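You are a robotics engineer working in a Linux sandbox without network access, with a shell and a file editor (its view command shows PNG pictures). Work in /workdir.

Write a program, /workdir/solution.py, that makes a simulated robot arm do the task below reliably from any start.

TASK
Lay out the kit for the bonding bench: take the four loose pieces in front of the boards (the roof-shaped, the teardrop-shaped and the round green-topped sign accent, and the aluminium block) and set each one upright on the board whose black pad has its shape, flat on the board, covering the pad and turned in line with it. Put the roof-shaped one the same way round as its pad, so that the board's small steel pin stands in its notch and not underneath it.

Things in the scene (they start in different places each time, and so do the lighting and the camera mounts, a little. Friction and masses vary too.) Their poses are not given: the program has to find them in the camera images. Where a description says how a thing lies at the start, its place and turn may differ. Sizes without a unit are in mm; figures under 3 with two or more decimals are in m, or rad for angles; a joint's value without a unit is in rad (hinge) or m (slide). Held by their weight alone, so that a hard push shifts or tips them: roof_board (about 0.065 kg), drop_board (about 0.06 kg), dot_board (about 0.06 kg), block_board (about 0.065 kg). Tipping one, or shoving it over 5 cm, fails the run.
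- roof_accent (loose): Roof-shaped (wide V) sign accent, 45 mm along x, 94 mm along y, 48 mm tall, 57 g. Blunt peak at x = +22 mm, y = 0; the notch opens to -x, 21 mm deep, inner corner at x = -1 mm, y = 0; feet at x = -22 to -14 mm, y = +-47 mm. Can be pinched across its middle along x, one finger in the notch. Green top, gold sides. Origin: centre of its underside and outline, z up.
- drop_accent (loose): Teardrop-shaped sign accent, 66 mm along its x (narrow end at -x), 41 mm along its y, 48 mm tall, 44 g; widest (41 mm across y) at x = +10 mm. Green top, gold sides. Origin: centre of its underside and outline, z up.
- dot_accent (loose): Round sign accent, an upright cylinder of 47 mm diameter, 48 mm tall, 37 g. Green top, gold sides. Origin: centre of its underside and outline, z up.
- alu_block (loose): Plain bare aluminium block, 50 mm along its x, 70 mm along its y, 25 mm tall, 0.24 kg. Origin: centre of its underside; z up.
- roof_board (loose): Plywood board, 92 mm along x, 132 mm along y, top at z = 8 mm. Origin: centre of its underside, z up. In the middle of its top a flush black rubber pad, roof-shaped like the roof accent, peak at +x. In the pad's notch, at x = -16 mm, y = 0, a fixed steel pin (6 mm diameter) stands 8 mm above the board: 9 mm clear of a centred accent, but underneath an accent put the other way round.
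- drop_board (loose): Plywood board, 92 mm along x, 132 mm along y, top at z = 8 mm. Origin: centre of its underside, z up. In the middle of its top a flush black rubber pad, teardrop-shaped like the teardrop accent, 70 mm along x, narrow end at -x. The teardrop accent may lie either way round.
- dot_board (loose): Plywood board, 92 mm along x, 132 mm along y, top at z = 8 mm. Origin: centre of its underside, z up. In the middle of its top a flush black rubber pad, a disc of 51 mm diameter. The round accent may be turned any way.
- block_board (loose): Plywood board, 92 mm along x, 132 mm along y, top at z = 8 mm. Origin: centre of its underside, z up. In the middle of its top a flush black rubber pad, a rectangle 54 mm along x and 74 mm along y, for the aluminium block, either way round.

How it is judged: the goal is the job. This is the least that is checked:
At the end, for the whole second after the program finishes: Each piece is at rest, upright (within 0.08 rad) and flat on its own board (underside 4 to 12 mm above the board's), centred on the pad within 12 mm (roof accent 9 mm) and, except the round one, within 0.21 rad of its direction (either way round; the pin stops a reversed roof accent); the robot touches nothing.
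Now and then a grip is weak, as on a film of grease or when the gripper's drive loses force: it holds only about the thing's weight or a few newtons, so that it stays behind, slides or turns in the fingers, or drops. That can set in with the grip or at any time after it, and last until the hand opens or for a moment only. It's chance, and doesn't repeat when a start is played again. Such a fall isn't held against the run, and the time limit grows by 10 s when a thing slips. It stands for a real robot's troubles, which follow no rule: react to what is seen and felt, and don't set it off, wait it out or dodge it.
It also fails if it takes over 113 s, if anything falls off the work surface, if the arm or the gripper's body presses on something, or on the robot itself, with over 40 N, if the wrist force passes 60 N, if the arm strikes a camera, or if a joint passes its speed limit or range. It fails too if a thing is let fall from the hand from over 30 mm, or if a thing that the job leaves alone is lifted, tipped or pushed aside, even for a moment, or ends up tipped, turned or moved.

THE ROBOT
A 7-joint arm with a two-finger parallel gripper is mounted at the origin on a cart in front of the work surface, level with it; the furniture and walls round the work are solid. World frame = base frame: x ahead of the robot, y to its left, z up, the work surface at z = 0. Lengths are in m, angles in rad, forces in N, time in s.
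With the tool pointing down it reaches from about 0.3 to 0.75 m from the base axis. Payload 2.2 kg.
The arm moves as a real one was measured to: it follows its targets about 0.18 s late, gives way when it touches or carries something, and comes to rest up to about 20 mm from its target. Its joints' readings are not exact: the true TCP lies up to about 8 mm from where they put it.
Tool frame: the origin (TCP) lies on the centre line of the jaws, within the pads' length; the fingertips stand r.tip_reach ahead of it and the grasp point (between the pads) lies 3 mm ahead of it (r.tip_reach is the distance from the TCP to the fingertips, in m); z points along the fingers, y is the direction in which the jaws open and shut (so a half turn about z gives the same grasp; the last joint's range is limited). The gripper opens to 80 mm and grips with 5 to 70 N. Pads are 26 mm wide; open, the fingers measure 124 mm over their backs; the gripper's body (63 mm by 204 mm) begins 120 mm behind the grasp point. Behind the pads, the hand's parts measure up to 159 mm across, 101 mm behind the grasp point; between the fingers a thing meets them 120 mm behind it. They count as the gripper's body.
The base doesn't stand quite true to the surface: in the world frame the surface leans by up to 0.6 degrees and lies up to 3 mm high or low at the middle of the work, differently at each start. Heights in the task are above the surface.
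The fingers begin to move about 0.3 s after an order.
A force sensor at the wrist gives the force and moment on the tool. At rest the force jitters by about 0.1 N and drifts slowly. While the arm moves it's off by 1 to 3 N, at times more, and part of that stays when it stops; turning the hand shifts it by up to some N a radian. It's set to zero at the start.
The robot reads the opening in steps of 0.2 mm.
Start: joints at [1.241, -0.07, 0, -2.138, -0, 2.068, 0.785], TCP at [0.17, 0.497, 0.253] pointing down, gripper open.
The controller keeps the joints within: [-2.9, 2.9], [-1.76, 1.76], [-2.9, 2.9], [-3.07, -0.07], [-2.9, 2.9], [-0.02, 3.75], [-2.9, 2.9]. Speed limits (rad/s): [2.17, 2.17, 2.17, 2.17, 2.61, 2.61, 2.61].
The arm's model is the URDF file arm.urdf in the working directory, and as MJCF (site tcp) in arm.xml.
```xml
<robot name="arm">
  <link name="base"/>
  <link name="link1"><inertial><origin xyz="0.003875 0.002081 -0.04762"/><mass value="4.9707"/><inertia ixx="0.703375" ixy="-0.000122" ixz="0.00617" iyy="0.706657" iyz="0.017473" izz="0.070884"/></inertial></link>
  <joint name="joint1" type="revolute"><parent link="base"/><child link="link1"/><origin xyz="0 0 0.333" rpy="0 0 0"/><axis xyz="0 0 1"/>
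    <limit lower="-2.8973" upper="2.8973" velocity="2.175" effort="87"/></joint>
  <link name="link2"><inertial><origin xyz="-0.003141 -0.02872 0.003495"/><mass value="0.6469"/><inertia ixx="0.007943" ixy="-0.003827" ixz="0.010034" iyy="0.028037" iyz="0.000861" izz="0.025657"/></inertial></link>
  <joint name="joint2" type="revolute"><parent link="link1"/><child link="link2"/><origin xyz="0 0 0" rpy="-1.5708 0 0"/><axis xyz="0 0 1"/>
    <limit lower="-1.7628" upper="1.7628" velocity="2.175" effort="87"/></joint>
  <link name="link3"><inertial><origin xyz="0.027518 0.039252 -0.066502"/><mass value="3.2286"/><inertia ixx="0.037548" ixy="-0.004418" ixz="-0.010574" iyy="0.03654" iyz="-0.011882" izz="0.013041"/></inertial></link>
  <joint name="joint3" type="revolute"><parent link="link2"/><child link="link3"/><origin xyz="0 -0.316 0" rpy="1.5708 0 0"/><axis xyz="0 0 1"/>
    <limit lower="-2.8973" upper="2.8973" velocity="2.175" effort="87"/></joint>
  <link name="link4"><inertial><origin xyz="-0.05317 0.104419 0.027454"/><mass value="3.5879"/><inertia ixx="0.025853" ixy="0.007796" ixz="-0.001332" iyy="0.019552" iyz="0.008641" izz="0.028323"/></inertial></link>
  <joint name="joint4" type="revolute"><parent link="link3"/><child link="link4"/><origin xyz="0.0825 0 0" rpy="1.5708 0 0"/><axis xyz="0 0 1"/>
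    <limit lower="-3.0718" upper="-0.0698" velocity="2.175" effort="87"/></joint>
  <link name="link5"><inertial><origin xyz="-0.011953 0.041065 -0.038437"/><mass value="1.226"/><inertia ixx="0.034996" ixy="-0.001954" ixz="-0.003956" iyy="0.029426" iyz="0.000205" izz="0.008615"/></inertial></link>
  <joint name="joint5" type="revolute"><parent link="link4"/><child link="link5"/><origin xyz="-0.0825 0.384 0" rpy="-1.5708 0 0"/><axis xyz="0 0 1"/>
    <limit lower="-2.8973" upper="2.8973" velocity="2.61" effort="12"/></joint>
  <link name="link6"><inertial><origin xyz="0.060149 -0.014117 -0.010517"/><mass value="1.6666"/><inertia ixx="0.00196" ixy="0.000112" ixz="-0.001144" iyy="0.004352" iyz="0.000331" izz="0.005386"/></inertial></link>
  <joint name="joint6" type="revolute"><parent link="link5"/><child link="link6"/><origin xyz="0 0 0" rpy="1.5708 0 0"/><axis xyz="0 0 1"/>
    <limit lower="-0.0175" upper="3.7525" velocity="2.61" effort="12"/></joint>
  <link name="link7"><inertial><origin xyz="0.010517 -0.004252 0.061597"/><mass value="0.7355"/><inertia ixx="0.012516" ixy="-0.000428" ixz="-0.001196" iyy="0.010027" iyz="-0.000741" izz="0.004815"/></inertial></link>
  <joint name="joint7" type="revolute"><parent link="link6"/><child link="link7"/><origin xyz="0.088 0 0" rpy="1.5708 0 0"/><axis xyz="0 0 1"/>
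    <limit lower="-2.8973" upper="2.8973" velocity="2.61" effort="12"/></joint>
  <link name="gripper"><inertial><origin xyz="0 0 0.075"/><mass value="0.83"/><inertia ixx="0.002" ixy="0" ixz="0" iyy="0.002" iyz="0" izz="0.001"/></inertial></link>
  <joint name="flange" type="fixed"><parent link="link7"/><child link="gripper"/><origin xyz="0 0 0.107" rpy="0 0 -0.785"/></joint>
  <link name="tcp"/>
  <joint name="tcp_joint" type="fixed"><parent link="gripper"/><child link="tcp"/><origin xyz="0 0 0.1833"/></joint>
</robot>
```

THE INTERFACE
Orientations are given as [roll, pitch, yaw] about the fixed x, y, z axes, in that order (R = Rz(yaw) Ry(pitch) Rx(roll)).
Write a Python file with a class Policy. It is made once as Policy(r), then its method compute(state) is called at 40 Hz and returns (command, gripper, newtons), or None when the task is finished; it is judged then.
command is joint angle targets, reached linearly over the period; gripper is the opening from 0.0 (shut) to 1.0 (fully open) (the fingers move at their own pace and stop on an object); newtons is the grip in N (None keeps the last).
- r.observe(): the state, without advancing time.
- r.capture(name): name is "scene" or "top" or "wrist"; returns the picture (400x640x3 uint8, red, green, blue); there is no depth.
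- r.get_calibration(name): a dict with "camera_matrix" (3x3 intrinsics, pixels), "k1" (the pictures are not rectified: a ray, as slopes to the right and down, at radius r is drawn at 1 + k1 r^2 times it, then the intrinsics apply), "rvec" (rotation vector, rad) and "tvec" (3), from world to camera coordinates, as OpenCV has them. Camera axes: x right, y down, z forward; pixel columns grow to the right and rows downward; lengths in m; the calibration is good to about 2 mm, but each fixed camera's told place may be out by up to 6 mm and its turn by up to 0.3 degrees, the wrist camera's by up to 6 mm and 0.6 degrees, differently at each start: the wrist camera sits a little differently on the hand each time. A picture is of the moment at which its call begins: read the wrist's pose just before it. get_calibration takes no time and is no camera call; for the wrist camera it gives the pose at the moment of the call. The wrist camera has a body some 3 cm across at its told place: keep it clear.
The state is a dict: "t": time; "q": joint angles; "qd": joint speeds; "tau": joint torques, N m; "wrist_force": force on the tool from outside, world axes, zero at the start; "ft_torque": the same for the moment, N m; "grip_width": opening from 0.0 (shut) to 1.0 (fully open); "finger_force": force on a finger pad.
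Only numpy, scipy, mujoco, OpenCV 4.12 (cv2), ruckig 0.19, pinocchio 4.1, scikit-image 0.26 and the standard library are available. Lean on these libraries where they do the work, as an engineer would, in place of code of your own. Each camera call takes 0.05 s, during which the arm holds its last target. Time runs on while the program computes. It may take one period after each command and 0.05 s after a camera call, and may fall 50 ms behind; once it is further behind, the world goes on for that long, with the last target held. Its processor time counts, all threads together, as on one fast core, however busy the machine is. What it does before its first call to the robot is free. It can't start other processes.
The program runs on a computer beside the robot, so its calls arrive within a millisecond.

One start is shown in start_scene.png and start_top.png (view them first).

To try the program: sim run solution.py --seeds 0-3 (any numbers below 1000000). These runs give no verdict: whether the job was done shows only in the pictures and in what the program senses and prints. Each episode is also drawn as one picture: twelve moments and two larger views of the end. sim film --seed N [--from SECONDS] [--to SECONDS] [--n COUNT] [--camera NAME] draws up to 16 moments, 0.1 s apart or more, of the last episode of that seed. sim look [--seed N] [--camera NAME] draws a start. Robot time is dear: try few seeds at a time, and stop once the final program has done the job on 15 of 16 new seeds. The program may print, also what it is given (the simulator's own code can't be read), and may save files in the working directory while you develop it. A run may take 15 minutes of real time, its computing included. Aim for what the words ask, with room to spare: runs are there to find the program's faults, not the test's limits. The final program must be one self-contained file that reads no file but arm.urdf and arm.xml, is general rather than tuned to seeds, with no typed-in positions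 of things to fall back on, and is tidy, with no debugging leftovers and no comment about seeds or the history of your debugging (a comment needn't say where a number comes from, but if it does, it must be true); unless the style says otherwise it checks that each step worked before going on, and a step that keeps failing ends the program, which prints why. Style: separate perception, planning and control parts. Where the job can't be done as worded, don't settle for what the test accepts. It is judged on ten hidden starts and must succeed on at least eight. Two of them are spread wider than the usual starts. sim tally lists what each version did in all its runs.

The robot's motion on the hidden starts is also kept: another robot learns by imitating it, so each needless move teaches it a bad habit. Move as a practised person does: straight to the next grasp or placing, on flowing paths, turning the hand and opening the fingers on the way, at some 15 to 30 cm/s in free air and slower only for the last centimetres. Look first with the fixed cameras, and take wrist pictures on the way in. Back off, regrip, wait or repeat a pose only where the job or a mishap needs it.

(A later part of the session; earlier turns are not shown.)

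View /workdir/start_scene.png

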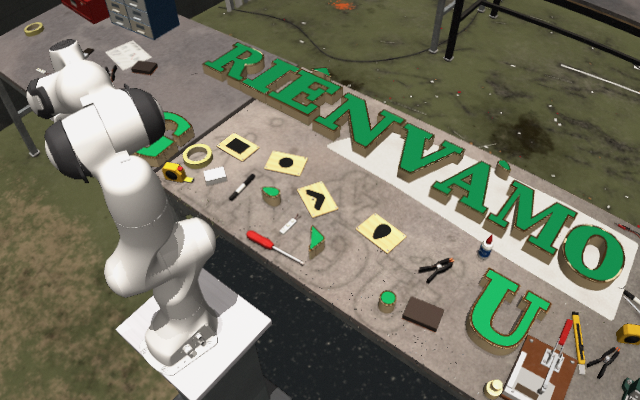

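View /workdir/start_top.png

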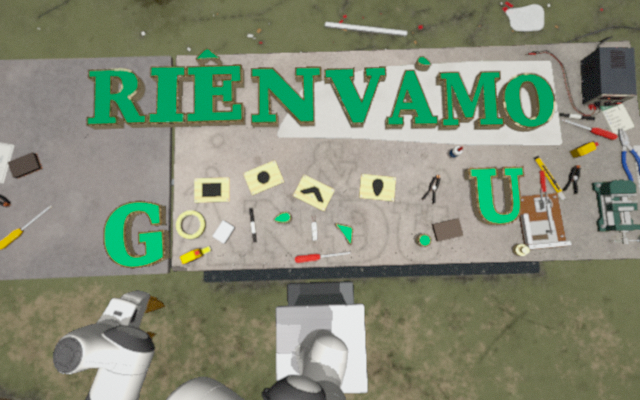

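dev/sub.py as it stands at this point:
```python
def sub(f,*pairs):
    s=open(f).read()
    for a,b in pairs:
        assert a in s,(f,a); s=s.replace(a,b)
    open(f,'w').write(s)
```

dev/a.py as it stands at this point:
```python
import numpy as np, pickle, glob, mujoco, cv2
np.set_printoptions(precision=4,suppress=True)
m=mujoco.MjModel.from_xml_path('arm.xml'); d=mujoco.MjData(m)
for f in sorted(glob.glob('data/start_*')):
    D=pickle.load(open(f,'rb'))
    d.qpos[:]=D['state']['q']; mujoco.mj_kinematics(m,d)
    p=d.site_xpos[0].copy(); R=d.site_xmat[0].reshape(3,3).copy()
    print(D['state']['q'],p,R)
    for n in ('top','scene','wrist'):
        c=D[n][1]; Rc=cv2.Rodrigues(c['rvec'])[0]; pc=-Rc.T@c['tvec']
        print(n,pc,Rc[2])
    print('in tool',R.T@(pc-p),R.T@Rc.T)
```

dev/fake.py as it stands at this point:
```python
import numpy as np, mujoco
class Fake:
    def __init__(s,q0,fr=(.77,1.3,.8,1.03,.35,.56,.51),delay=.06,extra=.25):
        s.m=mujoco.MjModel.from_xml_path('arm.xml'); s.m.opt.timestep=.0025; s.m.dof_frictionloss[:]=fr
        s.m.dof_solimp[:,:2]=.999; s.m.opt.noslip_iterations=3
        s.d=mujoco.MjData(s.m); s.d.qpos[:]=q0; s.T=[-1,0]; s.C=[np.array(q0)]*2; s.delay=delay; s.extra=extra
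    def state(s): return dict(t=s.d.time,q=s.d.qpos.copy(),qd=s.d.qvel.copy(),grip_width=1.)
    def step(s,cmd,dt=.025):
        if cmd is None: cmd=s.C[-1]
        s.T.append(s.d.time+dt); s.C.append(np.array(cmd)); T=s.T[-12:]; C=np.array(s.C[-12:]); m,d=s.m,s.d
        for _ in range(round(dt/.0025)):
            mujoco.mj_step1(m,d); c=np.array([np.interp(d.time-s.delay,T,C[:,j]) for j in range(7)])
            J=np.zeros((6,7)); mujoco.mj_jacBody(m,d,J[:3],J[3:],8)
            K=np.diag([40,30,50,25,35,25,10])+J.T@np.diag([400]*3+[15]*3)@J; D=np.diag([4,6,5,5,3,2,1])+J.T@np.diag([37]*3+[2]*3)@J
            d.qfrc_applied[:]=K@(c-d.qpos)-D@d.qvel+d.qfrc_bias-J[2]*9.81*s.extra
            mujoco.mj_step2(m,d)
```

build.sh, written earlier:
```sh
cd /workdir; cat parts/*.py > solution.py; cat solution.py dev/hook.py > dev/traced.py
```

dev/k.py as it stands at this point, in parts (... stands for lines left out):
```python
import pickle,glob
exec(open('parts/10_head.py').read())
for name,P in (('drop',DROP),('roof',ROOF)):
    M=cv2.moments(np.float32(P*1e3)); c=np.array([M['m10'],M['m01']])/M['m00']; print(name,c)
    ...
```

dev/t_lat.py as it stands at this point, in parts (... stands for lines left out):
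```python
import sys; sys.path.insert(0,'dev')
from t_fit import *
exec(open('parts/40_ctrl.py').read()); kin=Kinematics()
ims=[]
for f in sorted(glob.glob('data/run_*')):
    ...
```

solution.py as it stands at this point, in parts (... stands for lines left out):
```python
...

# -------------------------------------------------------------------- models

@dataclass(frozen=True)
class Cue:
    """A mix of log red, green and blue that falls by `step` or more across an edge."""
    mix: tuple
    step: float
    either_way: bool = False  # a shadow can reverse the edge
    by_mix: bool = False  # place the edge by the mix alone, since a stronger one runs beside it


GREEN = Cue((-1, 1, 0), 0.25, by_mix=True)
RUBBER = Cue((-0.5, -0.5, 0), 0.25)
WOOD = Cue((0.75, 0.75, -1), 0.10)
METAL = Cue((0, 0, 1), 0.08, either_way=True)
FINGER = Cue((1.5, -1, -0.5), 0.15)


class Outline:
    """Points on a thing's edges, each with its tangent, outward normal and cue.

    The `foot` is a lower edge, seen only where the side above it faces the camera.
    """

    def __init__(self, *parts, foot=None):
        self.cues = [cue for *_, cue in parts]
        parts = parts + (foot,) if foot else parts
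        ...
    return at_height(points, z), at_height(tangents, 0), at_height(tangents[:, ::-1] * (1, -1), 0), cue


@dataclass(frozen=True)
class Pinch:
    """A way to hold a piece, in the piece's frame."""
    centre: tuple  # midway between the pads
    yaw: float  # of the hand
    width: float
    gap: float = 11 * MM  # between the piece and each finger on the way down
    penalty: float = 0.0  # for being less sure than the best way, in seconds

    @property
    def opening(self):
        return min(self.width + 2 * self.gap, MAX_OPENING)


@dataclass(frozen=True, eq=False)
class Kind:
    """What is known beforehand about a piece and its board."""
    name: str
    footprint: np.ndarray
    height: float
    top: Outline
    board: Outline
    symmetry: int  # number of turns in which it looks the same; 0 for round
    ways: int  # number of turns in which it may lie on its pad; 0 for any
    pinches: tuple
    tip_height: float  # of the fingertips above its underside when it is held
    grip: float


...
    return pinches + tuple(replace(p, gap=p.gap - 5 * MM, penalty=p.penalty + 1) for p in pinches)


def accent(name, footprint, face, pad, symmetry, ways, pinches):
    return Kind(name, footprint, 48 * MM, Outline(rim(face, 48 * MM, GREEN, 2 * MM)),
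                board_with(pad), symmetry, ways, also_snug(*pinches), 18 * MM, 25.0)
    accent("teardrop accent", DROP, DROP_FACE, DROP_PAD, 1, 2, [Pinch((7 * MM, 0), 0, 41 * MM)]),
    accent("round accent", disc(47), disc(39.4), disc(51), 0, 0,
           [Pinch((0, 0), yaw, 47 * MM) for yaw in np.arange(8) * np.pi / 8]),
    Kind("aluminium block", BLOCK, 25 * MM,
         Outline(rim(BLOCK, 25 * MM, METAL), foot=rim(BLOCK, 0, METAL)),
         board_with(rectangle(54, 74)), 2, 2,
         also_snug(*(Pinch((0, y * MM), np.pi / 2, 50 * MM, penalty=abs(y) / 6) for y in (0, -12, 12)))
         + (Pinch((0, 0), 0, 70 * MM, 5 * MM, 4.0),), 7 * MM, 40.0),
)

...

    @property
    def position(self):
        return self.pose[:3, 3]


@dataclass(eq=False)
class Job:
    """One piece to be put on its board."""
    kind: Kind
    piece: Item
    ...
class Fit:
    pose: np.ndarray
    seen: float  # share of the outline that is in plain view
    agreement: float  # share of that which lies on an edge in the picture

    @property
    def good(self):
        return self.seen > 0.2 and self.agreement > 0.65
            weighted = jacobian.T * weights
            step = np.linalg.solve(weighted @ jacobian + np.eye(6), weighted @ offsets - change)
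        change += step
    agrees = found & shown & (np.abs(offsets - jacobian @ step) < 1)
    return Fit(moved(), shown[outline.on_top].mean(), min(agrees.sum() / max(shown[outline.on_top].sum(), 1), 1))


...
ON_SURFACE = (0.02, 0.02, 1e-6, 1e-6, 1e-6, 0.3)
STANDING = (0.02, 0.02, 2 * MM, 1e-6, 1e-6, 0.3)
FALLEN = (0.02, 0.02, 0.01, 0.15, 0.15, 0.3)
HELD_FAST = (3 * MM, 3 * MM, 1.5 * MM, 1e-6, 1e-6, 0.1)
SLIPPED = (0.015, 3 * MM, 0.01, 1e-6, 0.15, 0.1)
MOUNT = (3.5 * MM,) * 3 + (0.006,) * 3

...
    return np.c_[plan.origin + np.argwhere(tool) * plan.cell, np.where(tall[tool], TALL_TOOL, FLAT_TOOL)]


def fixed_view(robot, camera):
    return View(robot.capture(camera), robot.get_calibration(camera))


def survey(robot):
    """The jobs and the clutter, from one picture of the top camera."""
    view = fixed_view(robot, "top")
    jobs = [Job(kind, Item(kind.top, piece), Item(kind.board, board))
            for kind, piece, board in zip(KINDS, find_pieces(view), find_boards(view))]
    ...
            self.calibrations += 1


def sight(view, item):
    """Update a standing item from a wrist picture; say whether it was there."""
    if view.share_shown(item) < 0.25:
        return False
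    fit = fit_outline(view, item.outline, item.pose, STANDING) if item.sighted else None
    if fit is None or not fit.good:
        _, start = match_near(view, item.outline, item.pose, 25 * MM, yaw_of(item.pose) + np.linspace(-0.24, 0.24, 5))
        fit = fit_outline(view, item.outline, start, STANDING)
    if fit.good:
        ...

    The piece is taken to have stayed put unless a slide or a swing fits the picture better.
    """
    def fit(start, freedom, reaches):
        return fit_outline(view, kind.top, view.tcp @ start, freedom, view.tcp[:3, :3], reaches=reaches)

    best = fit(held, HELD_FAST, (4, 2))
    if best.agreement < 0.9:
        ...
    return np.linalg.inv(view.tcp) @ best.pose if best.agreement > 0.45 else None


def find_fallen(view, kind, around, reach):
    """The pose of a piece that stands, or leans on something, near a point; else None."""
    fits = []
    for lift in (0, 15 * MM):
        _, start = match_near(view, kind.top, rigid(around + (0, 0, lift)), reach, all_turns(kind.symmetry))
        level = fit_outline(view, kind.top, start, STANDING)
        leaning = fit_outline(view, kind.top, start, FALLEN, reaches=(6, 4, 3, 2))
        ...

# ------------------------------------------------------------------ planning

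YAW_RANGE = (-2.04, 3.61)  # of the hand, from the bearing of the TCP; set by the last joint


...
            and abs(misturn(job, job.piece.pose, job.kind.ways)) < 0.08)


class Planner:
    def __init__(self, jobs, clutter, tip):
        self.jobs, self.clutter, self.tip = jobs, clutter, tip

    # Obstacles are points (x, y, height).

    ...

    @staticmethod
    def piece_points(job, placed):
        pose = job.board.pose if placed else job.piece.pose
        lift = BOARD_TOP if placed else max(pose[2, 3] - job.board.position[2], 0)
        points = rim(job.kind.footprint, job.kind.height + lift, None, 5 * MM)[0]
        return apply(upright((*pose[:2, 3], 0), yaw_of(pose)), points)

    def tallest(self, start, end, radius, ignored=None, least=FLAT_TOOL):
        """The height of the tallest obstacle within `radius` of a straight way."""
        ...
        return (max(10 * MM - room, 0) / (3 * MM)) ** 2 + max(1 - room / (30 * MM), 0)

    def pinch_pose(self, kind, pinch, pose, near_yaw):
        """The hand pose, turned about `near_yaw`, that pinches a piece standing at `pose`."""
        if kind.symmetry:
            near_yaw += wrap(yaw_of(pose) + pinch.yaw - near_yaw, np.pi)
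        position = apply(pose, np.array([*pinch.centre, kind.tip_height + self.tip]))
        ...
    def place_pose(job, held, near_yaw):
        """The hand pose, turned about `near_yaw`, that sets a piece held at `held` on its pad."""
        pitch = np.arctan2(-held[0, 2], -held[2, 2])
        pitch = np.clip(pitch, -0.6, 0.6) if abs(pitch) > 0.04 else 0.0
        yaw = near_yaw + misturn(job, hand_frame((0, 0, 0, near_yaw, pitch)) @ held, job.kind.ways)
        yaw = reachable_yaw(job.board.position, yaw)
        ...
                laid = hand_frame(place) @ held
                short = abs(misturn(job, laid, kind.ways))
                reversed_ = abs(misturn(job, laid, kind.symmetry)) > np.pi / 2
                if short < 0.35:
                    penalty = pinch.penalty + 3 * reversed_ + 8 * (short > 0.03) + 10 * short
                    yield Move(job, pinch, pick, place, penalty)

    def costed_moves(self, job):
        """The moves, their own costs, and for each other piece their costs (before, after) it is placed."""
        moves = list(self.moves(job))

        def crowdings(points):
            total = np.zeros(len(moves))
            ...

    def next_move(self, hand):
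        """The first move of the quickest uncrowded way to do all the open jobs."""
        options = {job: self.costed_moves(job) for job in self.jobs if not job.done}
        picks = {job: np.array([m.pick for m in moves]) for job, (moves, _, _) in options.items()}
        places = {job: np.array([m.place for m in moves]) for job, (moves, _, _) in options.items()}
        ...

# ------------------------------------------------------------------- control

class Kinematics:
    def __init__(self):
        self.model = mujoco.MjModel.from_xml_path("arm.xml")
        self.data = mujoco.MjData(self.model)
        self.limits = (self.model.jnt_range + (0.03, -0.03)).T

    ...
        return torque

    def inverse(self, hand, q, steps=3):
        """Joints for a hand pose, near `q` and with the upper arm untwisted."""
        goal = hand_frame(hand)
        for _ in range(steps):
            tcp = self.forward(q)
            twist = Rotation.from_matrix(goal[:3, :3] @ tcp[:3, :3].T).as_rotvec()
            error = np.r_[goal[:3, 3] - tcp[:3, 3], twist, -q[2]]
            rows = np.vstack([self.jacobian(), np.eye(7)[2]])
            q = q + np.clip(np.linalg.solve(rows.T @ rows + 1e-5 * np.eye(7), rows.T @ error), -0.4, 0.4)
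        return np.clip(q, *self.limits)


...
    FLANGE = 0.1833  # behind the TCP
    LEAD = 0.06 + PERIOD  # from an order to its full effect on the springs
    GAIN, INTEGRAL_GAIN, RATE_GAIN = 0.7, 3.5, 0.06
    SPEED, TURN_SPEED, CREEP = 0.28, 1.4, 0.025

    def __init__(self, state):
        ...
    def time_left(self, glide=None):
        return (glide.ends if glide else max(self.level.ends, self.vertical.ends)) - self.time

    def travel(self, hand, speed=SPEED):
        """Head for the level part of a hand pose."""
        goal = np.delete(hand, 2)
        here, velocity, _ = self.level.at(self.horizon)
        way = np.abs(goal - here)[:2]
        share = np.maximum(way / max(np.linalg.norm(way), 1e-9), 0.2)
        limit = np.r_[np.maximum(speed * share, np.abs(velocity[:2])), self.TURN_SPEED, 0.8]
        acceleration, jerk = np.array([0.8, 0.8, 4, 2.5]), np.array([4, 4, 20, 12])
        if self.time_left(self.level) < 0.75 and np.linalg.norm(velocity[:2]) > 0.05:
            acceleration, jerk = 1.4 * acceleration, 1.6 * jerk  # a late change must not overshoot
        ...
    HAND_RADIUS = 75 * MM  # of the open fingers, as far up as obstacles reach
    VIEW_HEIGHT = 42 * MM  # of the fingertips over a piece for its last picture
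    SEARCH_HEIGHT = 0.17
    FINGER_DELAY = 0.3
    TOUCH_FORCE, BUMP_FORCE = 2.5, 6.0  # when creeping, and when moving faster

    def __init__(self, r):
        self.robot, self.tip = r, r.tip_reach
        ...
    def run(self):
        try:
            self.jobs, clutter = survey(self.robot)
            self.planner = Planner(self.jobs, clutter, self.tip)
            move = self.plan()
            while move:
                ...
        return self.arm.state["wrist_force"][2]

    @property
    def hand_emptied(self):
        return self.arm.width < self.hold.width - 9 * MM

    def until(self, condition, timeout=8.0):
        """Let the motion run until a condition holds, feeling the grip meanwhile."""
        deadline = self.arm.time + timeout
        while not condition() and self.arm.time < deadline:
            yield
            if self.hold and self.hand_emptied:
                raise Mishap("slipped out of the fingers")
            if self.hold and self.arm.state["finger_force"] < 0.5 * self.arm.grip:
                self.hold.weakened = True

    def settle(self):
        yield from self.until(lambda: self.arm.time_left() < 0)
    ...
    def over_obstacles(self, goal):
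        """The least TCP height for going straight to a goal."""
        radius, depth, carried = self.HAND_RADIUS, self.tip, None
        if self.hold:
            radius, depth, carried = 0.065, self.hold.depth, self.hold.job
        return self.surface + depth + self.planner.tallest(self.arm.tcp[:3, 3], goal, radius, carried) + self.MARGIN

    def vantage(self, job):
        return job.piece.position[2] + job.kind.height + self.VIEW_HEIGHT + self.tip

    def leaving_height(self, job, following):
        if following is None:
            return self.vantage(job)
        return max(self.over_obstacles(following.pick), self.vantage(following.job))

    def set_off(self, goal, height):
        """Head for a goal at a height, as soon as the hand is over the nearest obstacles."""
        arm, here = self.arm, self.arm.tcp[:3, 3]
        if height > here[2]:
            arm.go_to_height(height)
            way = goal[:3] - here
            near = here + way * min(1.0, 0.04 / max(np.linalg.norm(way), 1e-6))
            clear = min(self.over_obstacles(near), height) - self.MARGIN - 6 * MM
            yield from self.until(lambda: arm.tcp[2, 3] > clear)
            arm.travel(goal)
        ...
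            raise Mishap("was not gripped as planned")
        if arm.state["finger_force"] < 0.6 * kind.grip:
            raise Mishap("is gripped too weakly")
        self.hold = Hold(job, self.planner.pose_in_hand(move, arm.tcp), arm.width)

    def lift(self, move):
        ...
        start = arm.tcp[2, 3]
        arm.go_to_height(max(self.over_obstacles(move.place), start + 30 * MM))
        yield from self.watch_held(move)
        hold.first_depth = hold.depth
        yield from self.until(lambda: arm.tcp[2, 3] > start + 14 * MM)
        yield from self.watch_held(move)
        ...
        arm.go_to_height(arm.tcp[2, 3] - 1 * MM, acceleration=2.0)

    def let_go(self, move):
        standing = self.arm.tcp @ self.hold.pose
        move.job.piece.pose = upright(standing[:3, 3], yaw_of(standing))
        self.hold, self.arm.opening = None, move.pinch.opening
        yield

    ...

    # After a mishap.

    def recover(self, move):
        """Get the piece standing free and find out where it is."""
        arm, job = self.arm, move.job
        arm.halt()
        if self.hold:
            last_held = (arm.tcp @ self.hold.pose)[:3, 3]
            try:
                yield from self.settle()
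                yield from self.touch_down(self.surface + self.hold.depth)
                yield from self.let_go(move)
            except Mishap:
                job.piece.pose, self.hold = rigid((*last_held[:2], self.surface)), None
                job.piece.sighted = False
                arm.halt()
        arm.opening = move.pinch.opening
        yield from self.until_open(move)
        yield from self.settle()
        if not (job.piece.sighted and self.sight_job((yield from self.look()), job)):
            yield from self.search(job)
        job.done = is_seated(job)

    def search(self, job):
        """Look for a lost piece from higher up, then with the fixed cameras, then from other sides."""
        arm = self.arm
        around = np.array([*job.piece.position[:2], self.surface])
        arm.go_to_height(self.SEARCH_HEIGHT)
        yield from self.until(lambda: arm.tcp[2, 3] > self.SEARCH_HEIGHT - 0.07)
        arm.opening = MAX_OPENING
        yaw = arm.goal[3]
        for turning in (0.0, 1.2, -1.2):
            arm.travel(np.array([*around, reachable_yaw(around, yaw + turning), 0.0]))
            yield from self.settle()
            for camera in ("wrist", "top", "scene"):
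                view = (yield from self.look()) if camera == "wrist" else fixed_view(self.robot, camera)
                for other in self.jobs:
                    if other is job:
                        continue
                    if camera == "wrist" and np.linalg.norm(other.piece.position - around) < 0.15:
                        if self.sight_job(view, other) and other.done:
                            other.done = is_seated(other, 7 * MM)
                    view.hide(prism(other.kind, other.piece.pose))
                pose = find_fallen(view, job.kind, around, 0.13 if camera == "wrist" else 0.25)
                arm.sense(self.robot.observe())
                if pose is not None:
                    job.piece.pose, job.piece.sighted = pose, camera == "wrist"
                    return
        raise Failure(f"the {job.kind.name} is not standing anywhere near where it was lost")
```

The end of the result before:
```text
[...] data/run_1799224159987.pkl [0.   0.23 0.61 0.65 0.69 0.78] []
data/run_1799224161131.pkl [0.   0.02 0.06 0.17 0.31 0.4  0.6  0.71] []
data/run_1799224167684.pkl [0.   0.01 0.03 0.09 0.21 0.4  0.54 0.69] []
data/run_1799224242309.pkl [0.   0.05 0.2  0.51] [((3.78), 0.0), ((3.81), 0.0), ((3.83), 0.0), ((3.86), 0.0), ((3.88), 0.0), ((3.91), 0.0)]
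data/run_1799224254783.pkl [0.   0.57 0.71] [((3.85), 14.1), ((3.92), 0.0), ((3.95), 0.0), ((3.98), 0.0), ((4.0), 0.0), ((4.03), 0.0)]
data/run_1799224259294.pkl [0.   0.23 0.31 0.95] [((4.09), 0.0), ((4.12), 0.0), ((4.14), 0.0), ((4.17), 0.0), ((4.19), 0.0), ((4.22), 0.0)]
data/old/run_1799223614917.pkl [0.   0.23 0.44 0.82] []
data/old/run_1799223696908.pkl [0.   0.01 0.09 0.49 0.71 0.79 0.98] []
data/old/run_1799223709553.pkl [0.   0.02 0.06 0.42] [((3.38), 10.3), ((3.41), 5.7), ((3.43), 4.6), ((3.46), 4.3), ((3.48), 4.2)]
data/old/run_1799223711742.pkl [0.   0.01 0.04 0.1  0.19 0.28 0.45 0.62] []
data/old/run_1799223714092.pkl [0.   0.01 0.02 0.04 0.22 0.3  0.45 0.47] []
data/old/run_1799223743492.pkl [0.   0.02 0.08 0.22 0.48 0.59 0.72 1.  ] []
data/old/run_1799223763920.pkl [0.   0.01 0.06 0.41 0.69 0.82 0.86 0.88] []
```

```bash
cd /workdir; python3 - <<'E'
import sys; sys.path.insert(0,'dev'); from sub import sub
# ---- models
s=open('parts/10_head.py').read()
a=s.index('def accent('); b=s.index('    Kind("aluminium')
s=s[:a]+'''def on_either_side(x, y, down, width):
    return tuple(Pinch((x * MM, side * y * MM), side * down, width * MM) for side in (1, -1))


def accent(name, footprint, face, pad, symmetry, ways, pinches, toppled):
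    return Kind(name, footprint, 48 * MM, Outline(rim(face, 48 * MM, GREEN, 2 * MM)), board_with(pad),
                symmetry, ways, also_snug(*pinches), toppled, 18 * MM, 25.0)


KINDS = (
    accent("roof accent", ROOF, ROOF_FACE, ROOF_PAD, 1, 1,
           [Pinch((6 * MM, 0), np.pi / 2, 32 * MM, 12 * MM)], on_either_side(-14.3, -30.3, 0.73, 21)),
    accent("teardrop accent", DROP, DROP_FACE, DROP_PAD, 1, 2,
           [Pinch((7 * MM, 0), 0, 41 * MM)], on_either_side(3, -10.7, 1.82, 64.5)),
    accent("round accent", disc(47), disc(39.4), disc(51), 0, 0,
           [Pinch((0, 0), yaw, 47 * MM) for yaw in np.arange(8) * np.pi / 8], (Pinch((-6 * MM, 0), 0, 47 * MM),)),
'''+s[b:]
open('parts/10_head.py','w').write(s)
sub('parts/10_head.py',("4.0),), 7 * MM","4.0),), (), 7 * MM"),
("    pinches: tuple\n","    pinches: tuple\n    toppled: tuple  # a pinch for each side that it can lie on; its yaw points to that side\n"),
('''        return self.pose[:3, 3]
''','''        return self.pose[:3, 3]

    @property
    def lying(self):
        return tilt_of(self.pose) > 1.0
'''))
# ---- perception
sub('parts/25_surv.py',
("HELD_FAST =","LYING = (4 * MM, 0.02, 0.02, 0.25, 0.03, 0.12)\nHELD_FAST ="),
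("SLIPPED = (0.015, 3 * MM, 0.01, 1e-6, 0.15, 0.1)","SLIPPED = (0.015, 3 * MM, 0.01, 1e-6, 0.15, 0.2)"),
('''    """Update a standing item from a wrist picture; say whether it was there."""''','''    """Update an item from a wrist picture; say whether it was there."""'''),
('''    fit = fit_outline(view, item.outline, item.pose, STANDING) if item.sighted else None
    if fit is None or not fit.good:
        _, start''','''    fit = None
    if item.lying:
        fit = fit_lying(view, item.outline, item.pose)
    elif item.sighted:
        fit = fit_outline(view, item.outline, item.pose, STANDING)
    if not item.lying and not (fit and fit.good):
        _, start'''),
('''def sight(view, item):''','''def axes_of_lying(normal):
    """Down, sideways and along the axis of a piece whose top faces `normal`."""
    along = normal * (1, 1, 0) / np.hypot(*normal[:2])
    return np.c_[(0, 0, -1), np.cross(along, (0, 0, -1)), along]


def fit_lying(view, outline, pose):
    return fit_outline(view, outline, pose, LYING, axes_of_lying(pose[:3, 2]), reaches=(12, 7, 4, 3, 2))


def sight(view, item):'''),
('''    def fit(start, freedom, reaches):
        return fit_outline(view, kind.top, view.tcp @ start, freedom, view.tcp[:3, :3], reaches=reaches)
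''','''    axes = view.tcp[:3, :3] @ turn((0, np.arctan2(held[0, 2], held[2, 2]), 0))  # jaws and piece's axis

    def fit(start, freedom, reaches):
        return fit_outline(view, kind.top, view.tcp @ start, freedom, axes, reaches=reaches)
'''),
('def find_fallen(view, kind, around, reach):','def find_standing(view, kind, around):'),("lift)), reach, all","lift)), 0.15, all"),
('''def fixed_view(robot, camera):
    return View(robot.capture(camera), robot.get_calibration(camera))


''',''),('fixed_view(robot, "top")','View(robot.capture("top"), robot.get_calibration("top"))'))
open('parts/25_surv.py','a').write('''
def find_lying(view, kind, around):
    """The pose of a piece that lies on its side near a point with its green face in view; else None."""
    green = (log_colour(view.image) @ np.float32(GREEN.mix) > 0.4) & (view.hidden == 0)
    _, _, stats, centroids = cv2.connectedComponentsWithStats(np.uint8(green))
    camera, fits = view.camera[:3, 3], []
    for area, pixel in zip(stats[1:, cv2.CC_STAT_AREA], centroids[1:]):
        ray = view.camera[:3, :3] @ np.linalg.solve(view.matrix, [*pixel, 1])
        for pinch in kind.toppled if 60 < area < 2000 else ():
            roll = turn((0, 0, -pinch.yaw))
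            rest = (kind.footprint @ roll[0, :2]).max()  # height of its axis
            face = camera + ray * (around[2] + rest - camera[2]) / ray[2]
            if np.linalg.norm(face - around) > 0.3:
                continue
            for heading in np.linspace(-1.2, 1.2, 7):
                rotation = axes_of_lying(turn((0, 0, heading)) @ -ray) @ roll
                fits.append(fit_lying(view, kind.top, rigid(face - kind.height * rotation[:, 2], rotation)))
    fits = [fit for fit in fits if fit.seen > 0.8 and fit.agreement > 0.85]
    return min(fits, key=lambda fit: fit.misfit).pose if fits else None

''')
sub('parts/20_perc.py',("    agreement: float  # share of that which lies on an edge in the picture\n","    agreement: float  # share of that which lies on an edge in the picture\n    misfit: float  # mean distance to the edges, in pixels, each counted up to 2\n"),
('''    agrees = found & shown & (np.abs(offsets - jacobian @ step) < 1)
    return Fit(moved(), shown[outline.on_top].mean(), min(agrees.sum() / max(shown[outline.on_top].sum(), 1), 1))''',
'''    distances = np.where(found, np.minimum(np.abs(offsets - jacobian @ step), 2), 2)[shown]
    top = shown[outline.on_top]
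    return Fit(moved(), top.mean(), min((distances < 1).sum() / max(top.sum(), 1), 1),
               distances.sum() / max(len(distances), 1))'''))
# ---- planning
sub('parts/30_plan.py',
("YAW_RANGE = ","LEAN = np.pi / 4  # of the hand, one way to take a toppled piece and the other way to stand it up\nYAW_RANGE = "),
('''    def __init__(self, jobs, clutter, tip):
        self.jobs, self.clutter, self.tip = jobs, clutter, tip
''','''    def __init__(self, jobs, clutter, tip, can_follow):
        self.jobs, self.clutter, self.tip, self.can_follow = jobs, clutter, tip, can_follow
'''),
('''        pose = job.board.pose if placed else job.piece.pose
        lift = BOARD_TOP if placed else max(pose[2, 3] - job.board.position[2], 0)
        points = rim(job.kind.footprint, job.kind.height + lift, None, 5 * MM)[0]
        return apply(upright((*pose[:2, 3], 0), yaw_of(pose)), points)
''','''        rims = [rim(job.kind.footprint, z, None, 5 * MM)[0] for z in (0, job.kind.height)]
        return apply(seat(job) if placed else job.piece.pose, np.vstack(rims)) - (0, 0, job.board.position[2])
'''),
('''        """The hand pose, turned about `near_yaw`, that pinches a piece standing at `pose`."""
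''','''        """The hand pose, turned about `near_yaw`, that pinches a piece at `pose`."""
        if pinch in kind.toppled:
            heading = near_yaw + wrap(np.arctan2(pose[1, 2], pose[0, 2]) - near_yaw)
            axis = apply(pose, np.array([0, 0, 0.72 * kind.height]))
            across = turn((0, 0, -pinch.yaw)) @ (*pinch.centre, 0)
            position = apply(pose, np.array([*pinch.centre, 0.72 * kind.height])) if kind.symmetry else axis - (0, 0, across[0])
            return np.r_[position, heading, LEAN]
'''),
("np.clip(pitch, -0.6, 0.6)","np.clip(pitch, -0.9, 0.9)"),
('''    def costed_moves(self, job):
        """The moves, their own costs, and for each other piece their costs (before, after) it is placed."""
        moves = list(self.moves(job))
''','''    def righting_moves(self, job, hand):
        """Every way, within the arm's reach, to take a toppled piece and stand it on its pad."""
        kind, pose = job.kind, job.piece.pose
        pinch = min(kind.toppled, key=lambda p: pose[2, :2] @ (np.cos(p.yaw), np.sin(p.yaw)))
        under_camera = job.piece.position + 0.2 * pose[:3, 2]
        if self.tallest(job.piece.position, under_camera, 0.04, job) >= TALL_TOOL:
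            return
        step, up = 2 * np.pi / (kind.ways or 8), np.array([0, 0, 0.07, 0, 0])
        for pick_yaw in (-0.8, 2.4):
            pick = self.pinch_pose(kind, pinch, pose, pick_yaw)
            if not self.can_follow([hand, pick + up, pick]):
                continue
            held = np.linalg.inv(hand_frame(pick)) @ pose
            for extra in step * np.arange(-2, 3):
                place = self.place_pose(job, held, pick[3] + extra)
                short = abs(misturn(job, hand_frame(place) @ held, kind.ways))
                if (kind is not KINDS[0] or short < 0.35) and self.can_follow([hand, pick + up, place + up, place]):
                    yield Move(job, pinch, pick, place, 8 * (short > 0.03))

    def costed_moves(self, job, hand):
        """The moves, their own costs, and for each other piece their costs (before, after) it is placed."""
        moves = list(self.righting_moves(job, hand) if job.piece.lying else self.moves(job))
        if not moves:
            raise Failure(f"the arm cannot reach round the {job.kind.name} the way it lies")
'''),("self.costed_moves(job) for","self.costed_moves(job, hand) for"))
sub('parts/30_plan.py',('''            axis = apply(pose, np.array([0, 0, 0.72 * kind.height]))
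            across = turn((0, 0, -pinch.yaw)) @ (*pinch.centre, 0)
            position = apply(pose, np.array([*pinch.centre, 0.72 * kind.height])) if kind.symmetry else axis - (0, 0, across[0])
            return np.r_[position, heading, LEAN]
''','''            return np.r_[apply(pose, np.array([*pinch.centre, 0.72 * kind.height])), heading, LEAN]
'''),("(kind is not KINDS[0] or short < 0.35)","short < 0.35"))
# ---- control
sub('parts/40_ctrl.py',
('''with the upper arm untwisted."""''','''with upper arm and forearm least twisted."""'''),
('''            error = np.r_[goal[:3, 3] - tcp[:3, 3], twist, -q[2]]
            rows = np.vstack([self.jacobian(), np.eye(7)[2]])
            q = q + np.clip(np.linalg.solve(rows.T @ rows + 1e-5 * np.eye(7), rows.T @ error), -0.4, 0.4)
''','''            error = np.r_[goal[:3, 3] - tcp[:3, 3], twist, -self.UNTWIST @ q]
            rows = np.vstack([self.jacobian(), self.UNTWIST])
            q = q + np.clip(np.linalg.solve(rows.T @ rows + 1e-6 * np.eye(7), rows.T @ error), -0.4, 0.4)
'''),("class Kinematics:\n","class Kinematics:\n    UNTWIST = 0.01 * np.eye(7)[[2, 4]]\n\n"),
('''    def travel(self, hand, speed=SPEED):
        """Head for the level part of a hand pose."""
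''','''    def can_follow(self, hands):
        """Whether the joints stay well within their ranges and speeds along some hand poses."""
        q, low, high = self.q, *self.kinematics.limits
        for start, end in zip(hands, hands[1:]):
            steps = int(np.abs((end - start) / (self.SPEED, self.SPEED, self.SPEED, self.TURN_SPEED, 0.8)).max() / 0.1) + 1
            for hand in np.linspace(start, end, steps + 1)[1:]:
                previous, q = q, self.kinematics.inverse(hand, q)
                if np.abs(q - previous).max() > 0.28 or np.minimum(q - low, high - q).min() < 0.02:
                    return False
        return True

    def travel(self, hand):
        """Head for the level part of a hand pose; more slowly when the hand leans."""
'''),
('''        limit = np.r_[np.maximum(speed * share, np.abs(velocity[:2])), self.TURN_SPEED, 0.8]
''','''        pace = 0.55 if max(abs(here[3]), abs(goal[3])) > 0.3 else 1.0
        limit = np.maximum(pace * np.r_[self.SPEED * share, self.TURN_SPEED, self.LEAN_SPEED], np.abs(velocity))
'''),("self.TURN_SPEED, 0.8)).max()","self.TURN_SPEED, self.LEAN_SPEED)).max()"),
("SPEED, TURN_SPEED, CREEP = 0.28, 1.4, 0.025","SPEED, TURN_SPEED, LEAN_SPEED, CREEP = 0.28, 1.4, 1.0, 0.025"))
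# ---- task
s=open('parts/50_task.py').read()
a=s.index('@dataclass\nclass Hold'); b=s.index('class Policy')
s=s[:a]+'''@dataclass
class Hold:
    """A piece in the fingers."""
    job: Job
    pose: np.ndarray  # in the hand
    width: float
    felt_at: np.ndarray  # where the hand was heading when a finger last pressed on it
    first_pose: np.ndarray = None
    looked: float = 0.0  # when its last picture was taken
    weakened: bool = False  # the finger force has dipped since then

    def depth(self, *pitches):
        """How far it reaches below the TCP, at most, while the hand leans through some pitches."""
        return max(-prism(self.job.kind, hand_frame((0, 0, 0, 0, pitch)) @ self.pose)[:, 2].min()
                   for pitch in np.linspace(pitches[0], pitches[-1], 5))

    @property
    def slide(self):
        top = self.job.kind.top.centre
        return np.linalg.norm(apply(self.pose, top) - apply(self.first_pose, top))


'''+s[b:]
a=s.index('    def recover(')
s=s[:a]+'''    def recover(self, move):
        """Get the piece to rest, free of the fingers, and find out where it is."""
        arm, job = self.arm, move.job
        arm.halt()
        if self.hold:
            try:
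                yield from self.put_down(move)
            except Mishap:
                job.piece.pose, job.piece.sighted = rigid((*self.hold.felt_at, self.surface)), False
                self.hold = None
                arm.halt()
        arm.opening = move.pinch.opening
        if job.piece.sighted:
            yield from self.until_open(move)
            yield from self.settle()
        if not (job.piece.sighted and self.sight_job((yield from self.look()), job)):
            yield from self.search(job)
        job.done = is_seated(job)

    def put_down(self, move):
        if self.arm.state["finger_force"] < self.LEAST_GRIP:
            raise Mishap("is gone")
        yield from self.settle()
        yield from self.touch_down(self.surface + self.hold.depth(self.arm.goal[4]))
        yield from self.let_go(move)

    def search(self, job):
        """Look for a lost piece from above, and from all sides in case it has toppled."""
        arm = self.arm
        around = np.array([*job.piece.position[:2], self.surface])
        arm.yielding = False
        arm.go_to_height(self.SEARCH_HEIGHT)
        yield from self.until(lambda: arm.tcp[2, 3] > self.SEARCH_HEIGHT - 0.07)
        arm.opening = MAX_OPENING
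        for hand in search_poses(around, arm.goal[3]):
            arm.travel(hand)
            yield from self.until(lambda: arm.time_left() < 0.05)
            view = yield from self.look()
            for other in self.jobs:
                if other is not job:
                    self.check_bystander(view, other, around)
            pose = find_standing(view, job.kind, around)
            if pose is None:
                pose = find_lying(view, job.kind, around)
            arm.sense(self.robot.observe())
            if pose is not None:
                job.piece.pose, job.piece.sighted = pose, True
                return
        raise Failure(f"the {job.kind.name} is lost, or lies in a way that the fingers cannot take it")

    def check_bystander(self, view, job, around):
        """See whether a falling piece has moved another one, and mask that one in the view."""
        if np.linalg.norm(job.piece.position - around) < 0.15 and self.sight_job(view, job) and job.done:
            job.done = is_seated(job, 7 * MM)
        view.hide(prism(job.kind, job.piece.pose))
'''
open('parts/50_task.py','w').write(s)
sub('parts/50_task.py',
("    FINGER_DELAY = 0.3\n","    FINGER_DELAY = 0.3\n    LEAST_GRIP = 0.05  # a finger force that shows that something is there\n"),
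("clutter, self.tip)","clutter, self.tip, self.arm.can_follow)"),
('''    @property
    def hand_emptied(self):
        return self.arm.width < self.hold.width - 9 * MM

''',''),
('''            if self.hold and self.hand_emptied:
                raise Mishap("slipped out of the fingers")
            if self.hold and self.arm.state["finger_force"] < 0.5 * self.arm.grip:
                self.hold.weakened = True
''','''            if self.hold:
                self.feel_grip()

    def feel_grip(self):
        arm, hold = self.arm, self.hold
        force = arm.state["finger_force"]
        if arm.width < hold.width - 9 * MM:
            raise Mishap("slipped out of the fingers")
        if force > self.LEAST_GRIP:
            hold.felt_at = arm.reference(arm.time + 0.15)[:2]
        hold.weakened |= force < 0.5 * arm.grip
'''),
("            radius, depth, carried = 0.065, self.hold.depth, self.hold.job","            radius, depth, carried = 0.065, self.hold.depth(self.arm.goal[4], goal[4]), self.hold.job"),
("        return job.piece.position[2] + job.kind.height + self.VIEW_HEIGHT + self.tip","        return prism(job.kind, job.piece.pose)[:, 2].max() + self.VIEW_HEIGHT + self.tip"),
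('''            way = goal[:3] - here
            near = here + way * min(1.0, 0.04 / max(np.linalg.norm(way), 1e-6))
''','''            near = arm.goal + (goal - arm.goal) * min(1.0, 0.04 / max(np.linalg.norm(goal[:2] - here[:2]), 1e-6))
'''),
("self.planner.pose_in_hand(move, arm.tcp), arm.width)","self.planner.pose_in_hand(move, arm.tcp), arm.width, arm.goal[:2])"),
("hold.first_depth = hold.depth","hold.first_pose = hold.pose"),
('''        standing = self.arm.tcp @ self.hold.pose
        move.job.piece.pose = upright(standing[:3, 3], yaw_of(standing))
''','''        pose = self.arm.tcp @ self.hold.pose
        move.job.piece.pose = upright(pose[:3, 3], yaw_of(pose)) if tilt_of(pose) < 0.6 else pose
'''))
sub('parts/30_plan.py',("class Planner:",'''def search_poses(around, yaw):
    """Hand poses from which the wrist camera sees a place from above and from four sides."""
    for ahead, left in ((0.02, 0), (-0.09, 0), (0.06, 0.17), (0.19, 0), (0.06, -0.17)):
        position = around - turn((0, 0, yaw)) @ (ahead, -left, 0)
        radius = np.hypot(*position[:2])
        position[:2] *= np.clip(radius, 0.33, 0.73) / radius
        yield np.r_[position, reachable_yaw(position, yaw), 0.0]


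class Planner:'''))
sub('dev/t_top.py',(".022)",".022,None)"))
E
sh dev/build.sh
cat > dev/t_lie.py <<'E'
import sys,time; sys.path.insert(0,'dev')
from fake import Fake
exec(open('solution.py').read())
np.set_printoptions(precision=2,suppress=True,linewidth=170)
rng=np.random.default_rng(0); kin=Kinematics(); res={}
for trial in range(90):
    kind=KINDS[trial%3]; pinch=kind.toppled[rng.integers(len(kind.toppled))]
    b=rng.uniform(-.7,.7); r=rng.uniform(.42,.68); pos=np.array([r*np.cos(b),r*np.sin(b),0]); h=rng.uniform(-np.pi,np.pi)
    roll=turn((0,0,-pinch.yaw)); R=axes_of_lying(np.array([np.cos(h),np.sin(h),0]))@roll; pos[2]=(kind.footprint@roll[0,:2]).max()
    b2=rng.uniform(-.55,.55); r2=rng.uniform(.62,.73)
    job=Job(kind,Item(kind.top,rigid(pos,R)),Item(kind.board,upright((r2*np.cos(b2),r2*np.sin(b2),0),rng.uniform(-.45,.45))))
    hand=np.array([pos[0],pos[1],.17,b+rng.uniform(-1.5,3),0]); q=kin.inverse(hand,np.array([b,.3,0,-2.2,0,2.5,.785+b-hand[3]]),30)
    f=Fake(q); a=Arm(f.state()); P=Planner([job],np.zeros((0,3)),.022,a.can_follow); t=time.process_time()
    try: m=P.next_move(a.goal)
    except Failure: print(kind.name[:5],'none r %.2f rel heading %.2f'%(r,wrap(h-b))); continue
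    t=time.process_time()-t; qd=0; err=[]
    for g in (m.pick,m.place,np.array([.45,0,.05,m.place[3]*.5,0])):
        a.go_to_height(g[2]+.07); a.travel(g); down=False
        while not down or a.time_left()>-.2:
            if not down and a.time_left()<.3: a.go_to_height(g[2],.18,.45); down=True
            f.step(a.command()[0]); a.sense(f.state()); qd=np.maximum(qd,np.abs(f.d.qvel)/[2.17,2.17,2.17,2.17,2.61,2.61,2.61])
        err.append(np.linalg.norm(a.tcp[:3,3]-g[:3])*1e3)
    print(kind.name[:5],'pick',m.pick,'place',m.place[2:],m.penalty,'speed %.2f'%qd.max(),np.array(err),'%.2fs cpu, T %.1f'%(t,a.time))
E
python3 dev/t_lie.py
```

```text
roof  none r 0.43 rel heading -2.72
teard pick [0.65 0.07 0.03 1.98 0.79] place [ 0.04  0.9  -0.79] 0 speed 0.55 [1.12 0.45 0.65] 0.06s cpu, T 11.3
round none r 0.64 rel heading 0.71
roof  pick [ 0.58  0.09  0.05 -0.73  0.79] place [ 0.04  0.9  -0.79] 0 speed 2.22 [0.76 0.17 0.64] 0.03s cpu, T 12.6
teard none r 0.52 rel heading -2.56
round none r 0.66 rel heading -1.44
roof  none r 0.48 rel heading 0.23
teard none r 0.44 rel heading -1.56
round pick [ 0.41 -0.34  0.03 -1.89  0.79] place [ 0.04 -0.32 -0.79] 0 speed 0.79 [0.75 0.3  0.68] 0.05s cpu, T 12.9
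roof  none r 0.51 rel heading -3.10
teard pick [0.56 0.02 0.03 0.76 0.79] place [ 0.04  1.78 -0.79] 0 speed 0.61 [0.36 0.61 0.39] 0.05s cpu, T 11.2
round none r 0.56 rel heading 1.80
roof  none r 0.66 rel heading 2.62
teard none r 0.67 rel heading 2.94
round pick [0.44 0.28 0.03 0.24 0.79] place [ 0.04  0.24 -0.79] 0 speed 1.10 [0.79 0.15 0.63] 0.10s cpu, T 11.6
roof  none r 0.61 rel heading -2.38
teard none r 0.44 rel heading -1.46
round none r 0.65 rel heading -1.36
roof  none r 0.49 rel heading -0.63
teard none r 0.57 rel heading 2.11
round pick [0.46 0.26 0.03 2.07 0.79] place [ 0.04  1.29 -0.79] 0 speed 0.60 [0.36 0.12 0.73] 0.08s cpu, T 12.0
roof  none r 0.67 rel heading -2.63
teard none r 0.67 rel heading 1.75
round none r 0.51 rel heading 3.09
roof  none r 0.66 rel heading 0.92
teard none r 0.46 rel heading -0.96
round none r 0.56 rel heading -2.62
roof  none r 0.50 rel heading -2.09
teard none r 0.44 rel heading -0.65
round pick [ 0.45  0.12  0.03 -0.66  0.79] place [ 0.04 -0.66 -0.79] 0 speed 2.04 [1.25 4.68 0.62] 0.10s cpu, T 12.9
roof  pick [ 0.36 -0.25  0.05 -2.7   0.79] place [ 0.04 -0.73 -0.79] 0 speed 0.70 [0.56 0.67 0.61] 0.02s cpu, T 12.2
teard pick [0.5  0.15 0.03 1.32 0.79] place [ 0.04  1.58 -0.79] 0 speed 0.64 [1.01 0.18 0.41] 0.04s cpu, T 11.4
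round none r 0.47 rel heading 1.83
roof  none r 0.63 rel heading 0.67
teard none r 0.50 rel heading -3.01
round pick [ 0.5  -0.3   0.03  1.82  0.79] place [ 0.04  1.82 -0.79] 0 speed 0.53 [0.72 0.37 0.41] 0.11s cpu, T 13.0
roof  none r 0.56 rel heading -2.32
teard none r 0.60 rel heading 2.52
round pick [0.43 0.37 0.03 1.59 0.79] place [ 0.04  1.59 -0.79] 0 speed 1.13 [0.23 1.75 0.36] 0.06s cpu, T 10.7
roof  none r 0.57 rel heading -2.93
teard pick [ 0.54 -0.08  0.03 -2.37  0.79] place [ 0.04  2.11 -0.79] 0 speed 0.56 [0.75 0.48 0.44] 0.04s cpu, T 18.6
round none r 0.43 rel heading 1.21
roof  none r 0.46 rel heading -0.47
teard none r 0.49 rel heading -2.26
round none r 0.60 rel heading -0.50
roof  none r 0.55 rel heading -2.57
teard pick [ 0.49 -0.22  0.03 -3.07  0.79] place [ 0.04  1.45 -0.79] 0 speed 0.78 [0.92 0.67 0.43] 0.05s cpu, T 16.9
round pick [ 0.43 -0.26  0.03  0.47  0.79] place [ 0.04  1.25 -0.79] 0 speed 0.53 [0.77 0.34 0.41] 0.08s cpu, T 11.4
roof  none r 0.46 rel heading -1.45
teard none r 0.57 rel heading -0.60
round none r 0.67 rel heading -2.03
roof  none r 0.44 rel heading -1.24
teard none r 0.46 rel heading 1.59
round pick [0.62 0.19 0.03 1.62 0.79] place [ 0.04  1.62 -0.79] 0 speed 0.51 [0.58 0.31 0.41] 0.08s cpu, T 11.7
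roof  none r 0.53 rel heading -0.07
teard none r 0.68 rel heading -1.23
round none r 0.67 rel heading 0.17
roof  none r 0.56 rel heading -1.52
teard none r 0.62 rel heading -2.69
round none r 0.61 rel heading 0.01
roof  none r 0.67 rel heading 1.50
teard none r 0.46 rel heading 1.67
round none r 0.66 rel heading -0.79
roof  none r 0.63 rel heading 0.48
teard none r 0.44 rel heading 0.72
round pick [ 0.5  -0.1   0.03 -1.4   0.79] place [ 0.04 -1.4  -0.79] 0 speed 0.62 [0.75 0.61 0.49] 0.04s cpu, T 10.5
roof  pick [ 0.58  0.13  0.05 -0.71  0.79] place [ 0.04 -0.87 -0.79] 0 speed 2.10 [0.25 4.05 0.67] 0.02s cpu, T 10.2
teard none r 0.58 rel heading 0.63
round pick [0.37 0.23 0.03 2.36 0.79] place [ 0.04  2.36 -0.79] 0 speed 0.60 [0.44 0.13 0.43] 0.04s cpu, T 10.8
roof  none r 0.65 rel heading 2.23
teard none r 0.66 rel heading -0.03
round none r 0.46 rel heading 3.12
roof  none r 0.68 rel heading 1.76
teard pick [ 0.54 -0.08  0.03 -1.92  0.79] place [ 0.04  1.16 -0.79] 0 speed 2.02 [0.98 0.41 0.5 ] 0.04s cpu, T 13.5
round pick [ 0.58  0.05  0.03 -2.21  0.79] place [ 0.04 -1.43 -0.79] 0 speed 0.63 [0.95 1.15 0.43] 0.06s cpu, T 15.3
roof  none r 0.50 rel heading -1.56
teard none r 0.57 rel heading 0.56
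round none r 0.56 rel heading -1.51
roof  none r 0.48 rel heading -1.17
teard none r 0.59 rel heading -2.84
round none r 0.44 rel heading -0.59
roof  none r 0.60 rel heading -1.13
teard pick [0.59 0.18 0.03 1.18 0.79] place [ 0.04  1.47 -0.79] 0 speed 0.57 [1.04 0.51 0.34] 0.07s cpu, T 11.7
round pick [ 0.5  -0.25  0.03 -0.76  0.79] place [ 0.04 -1.55 -0.79] 0 speed 1.31 [0.72 2.69 0.36] 0.04s cpu, T 10.6
roof  none r 0.46 rel heading 1.94
teard pick [0.45 0.19 0.03 1.19 0.79] place [ 0.04 -1.59 -0.79] 0 speed 0.55 [0.43 0.34 0.4 ] 0.03s cpu, T 11.1
round none r 0.43 rel heading -2.59
roof  none r 0.45 rel heading -1.95
teard pick [ 0.44  0.15  0.03 -1.15  0.79] place [ 0.04 -1.35 -0.79] 0 speed 0.84 [0.5  0.83 0.45] 0.03s cpu, T 13.5
round none r 0.64 rel heading 2.90
```

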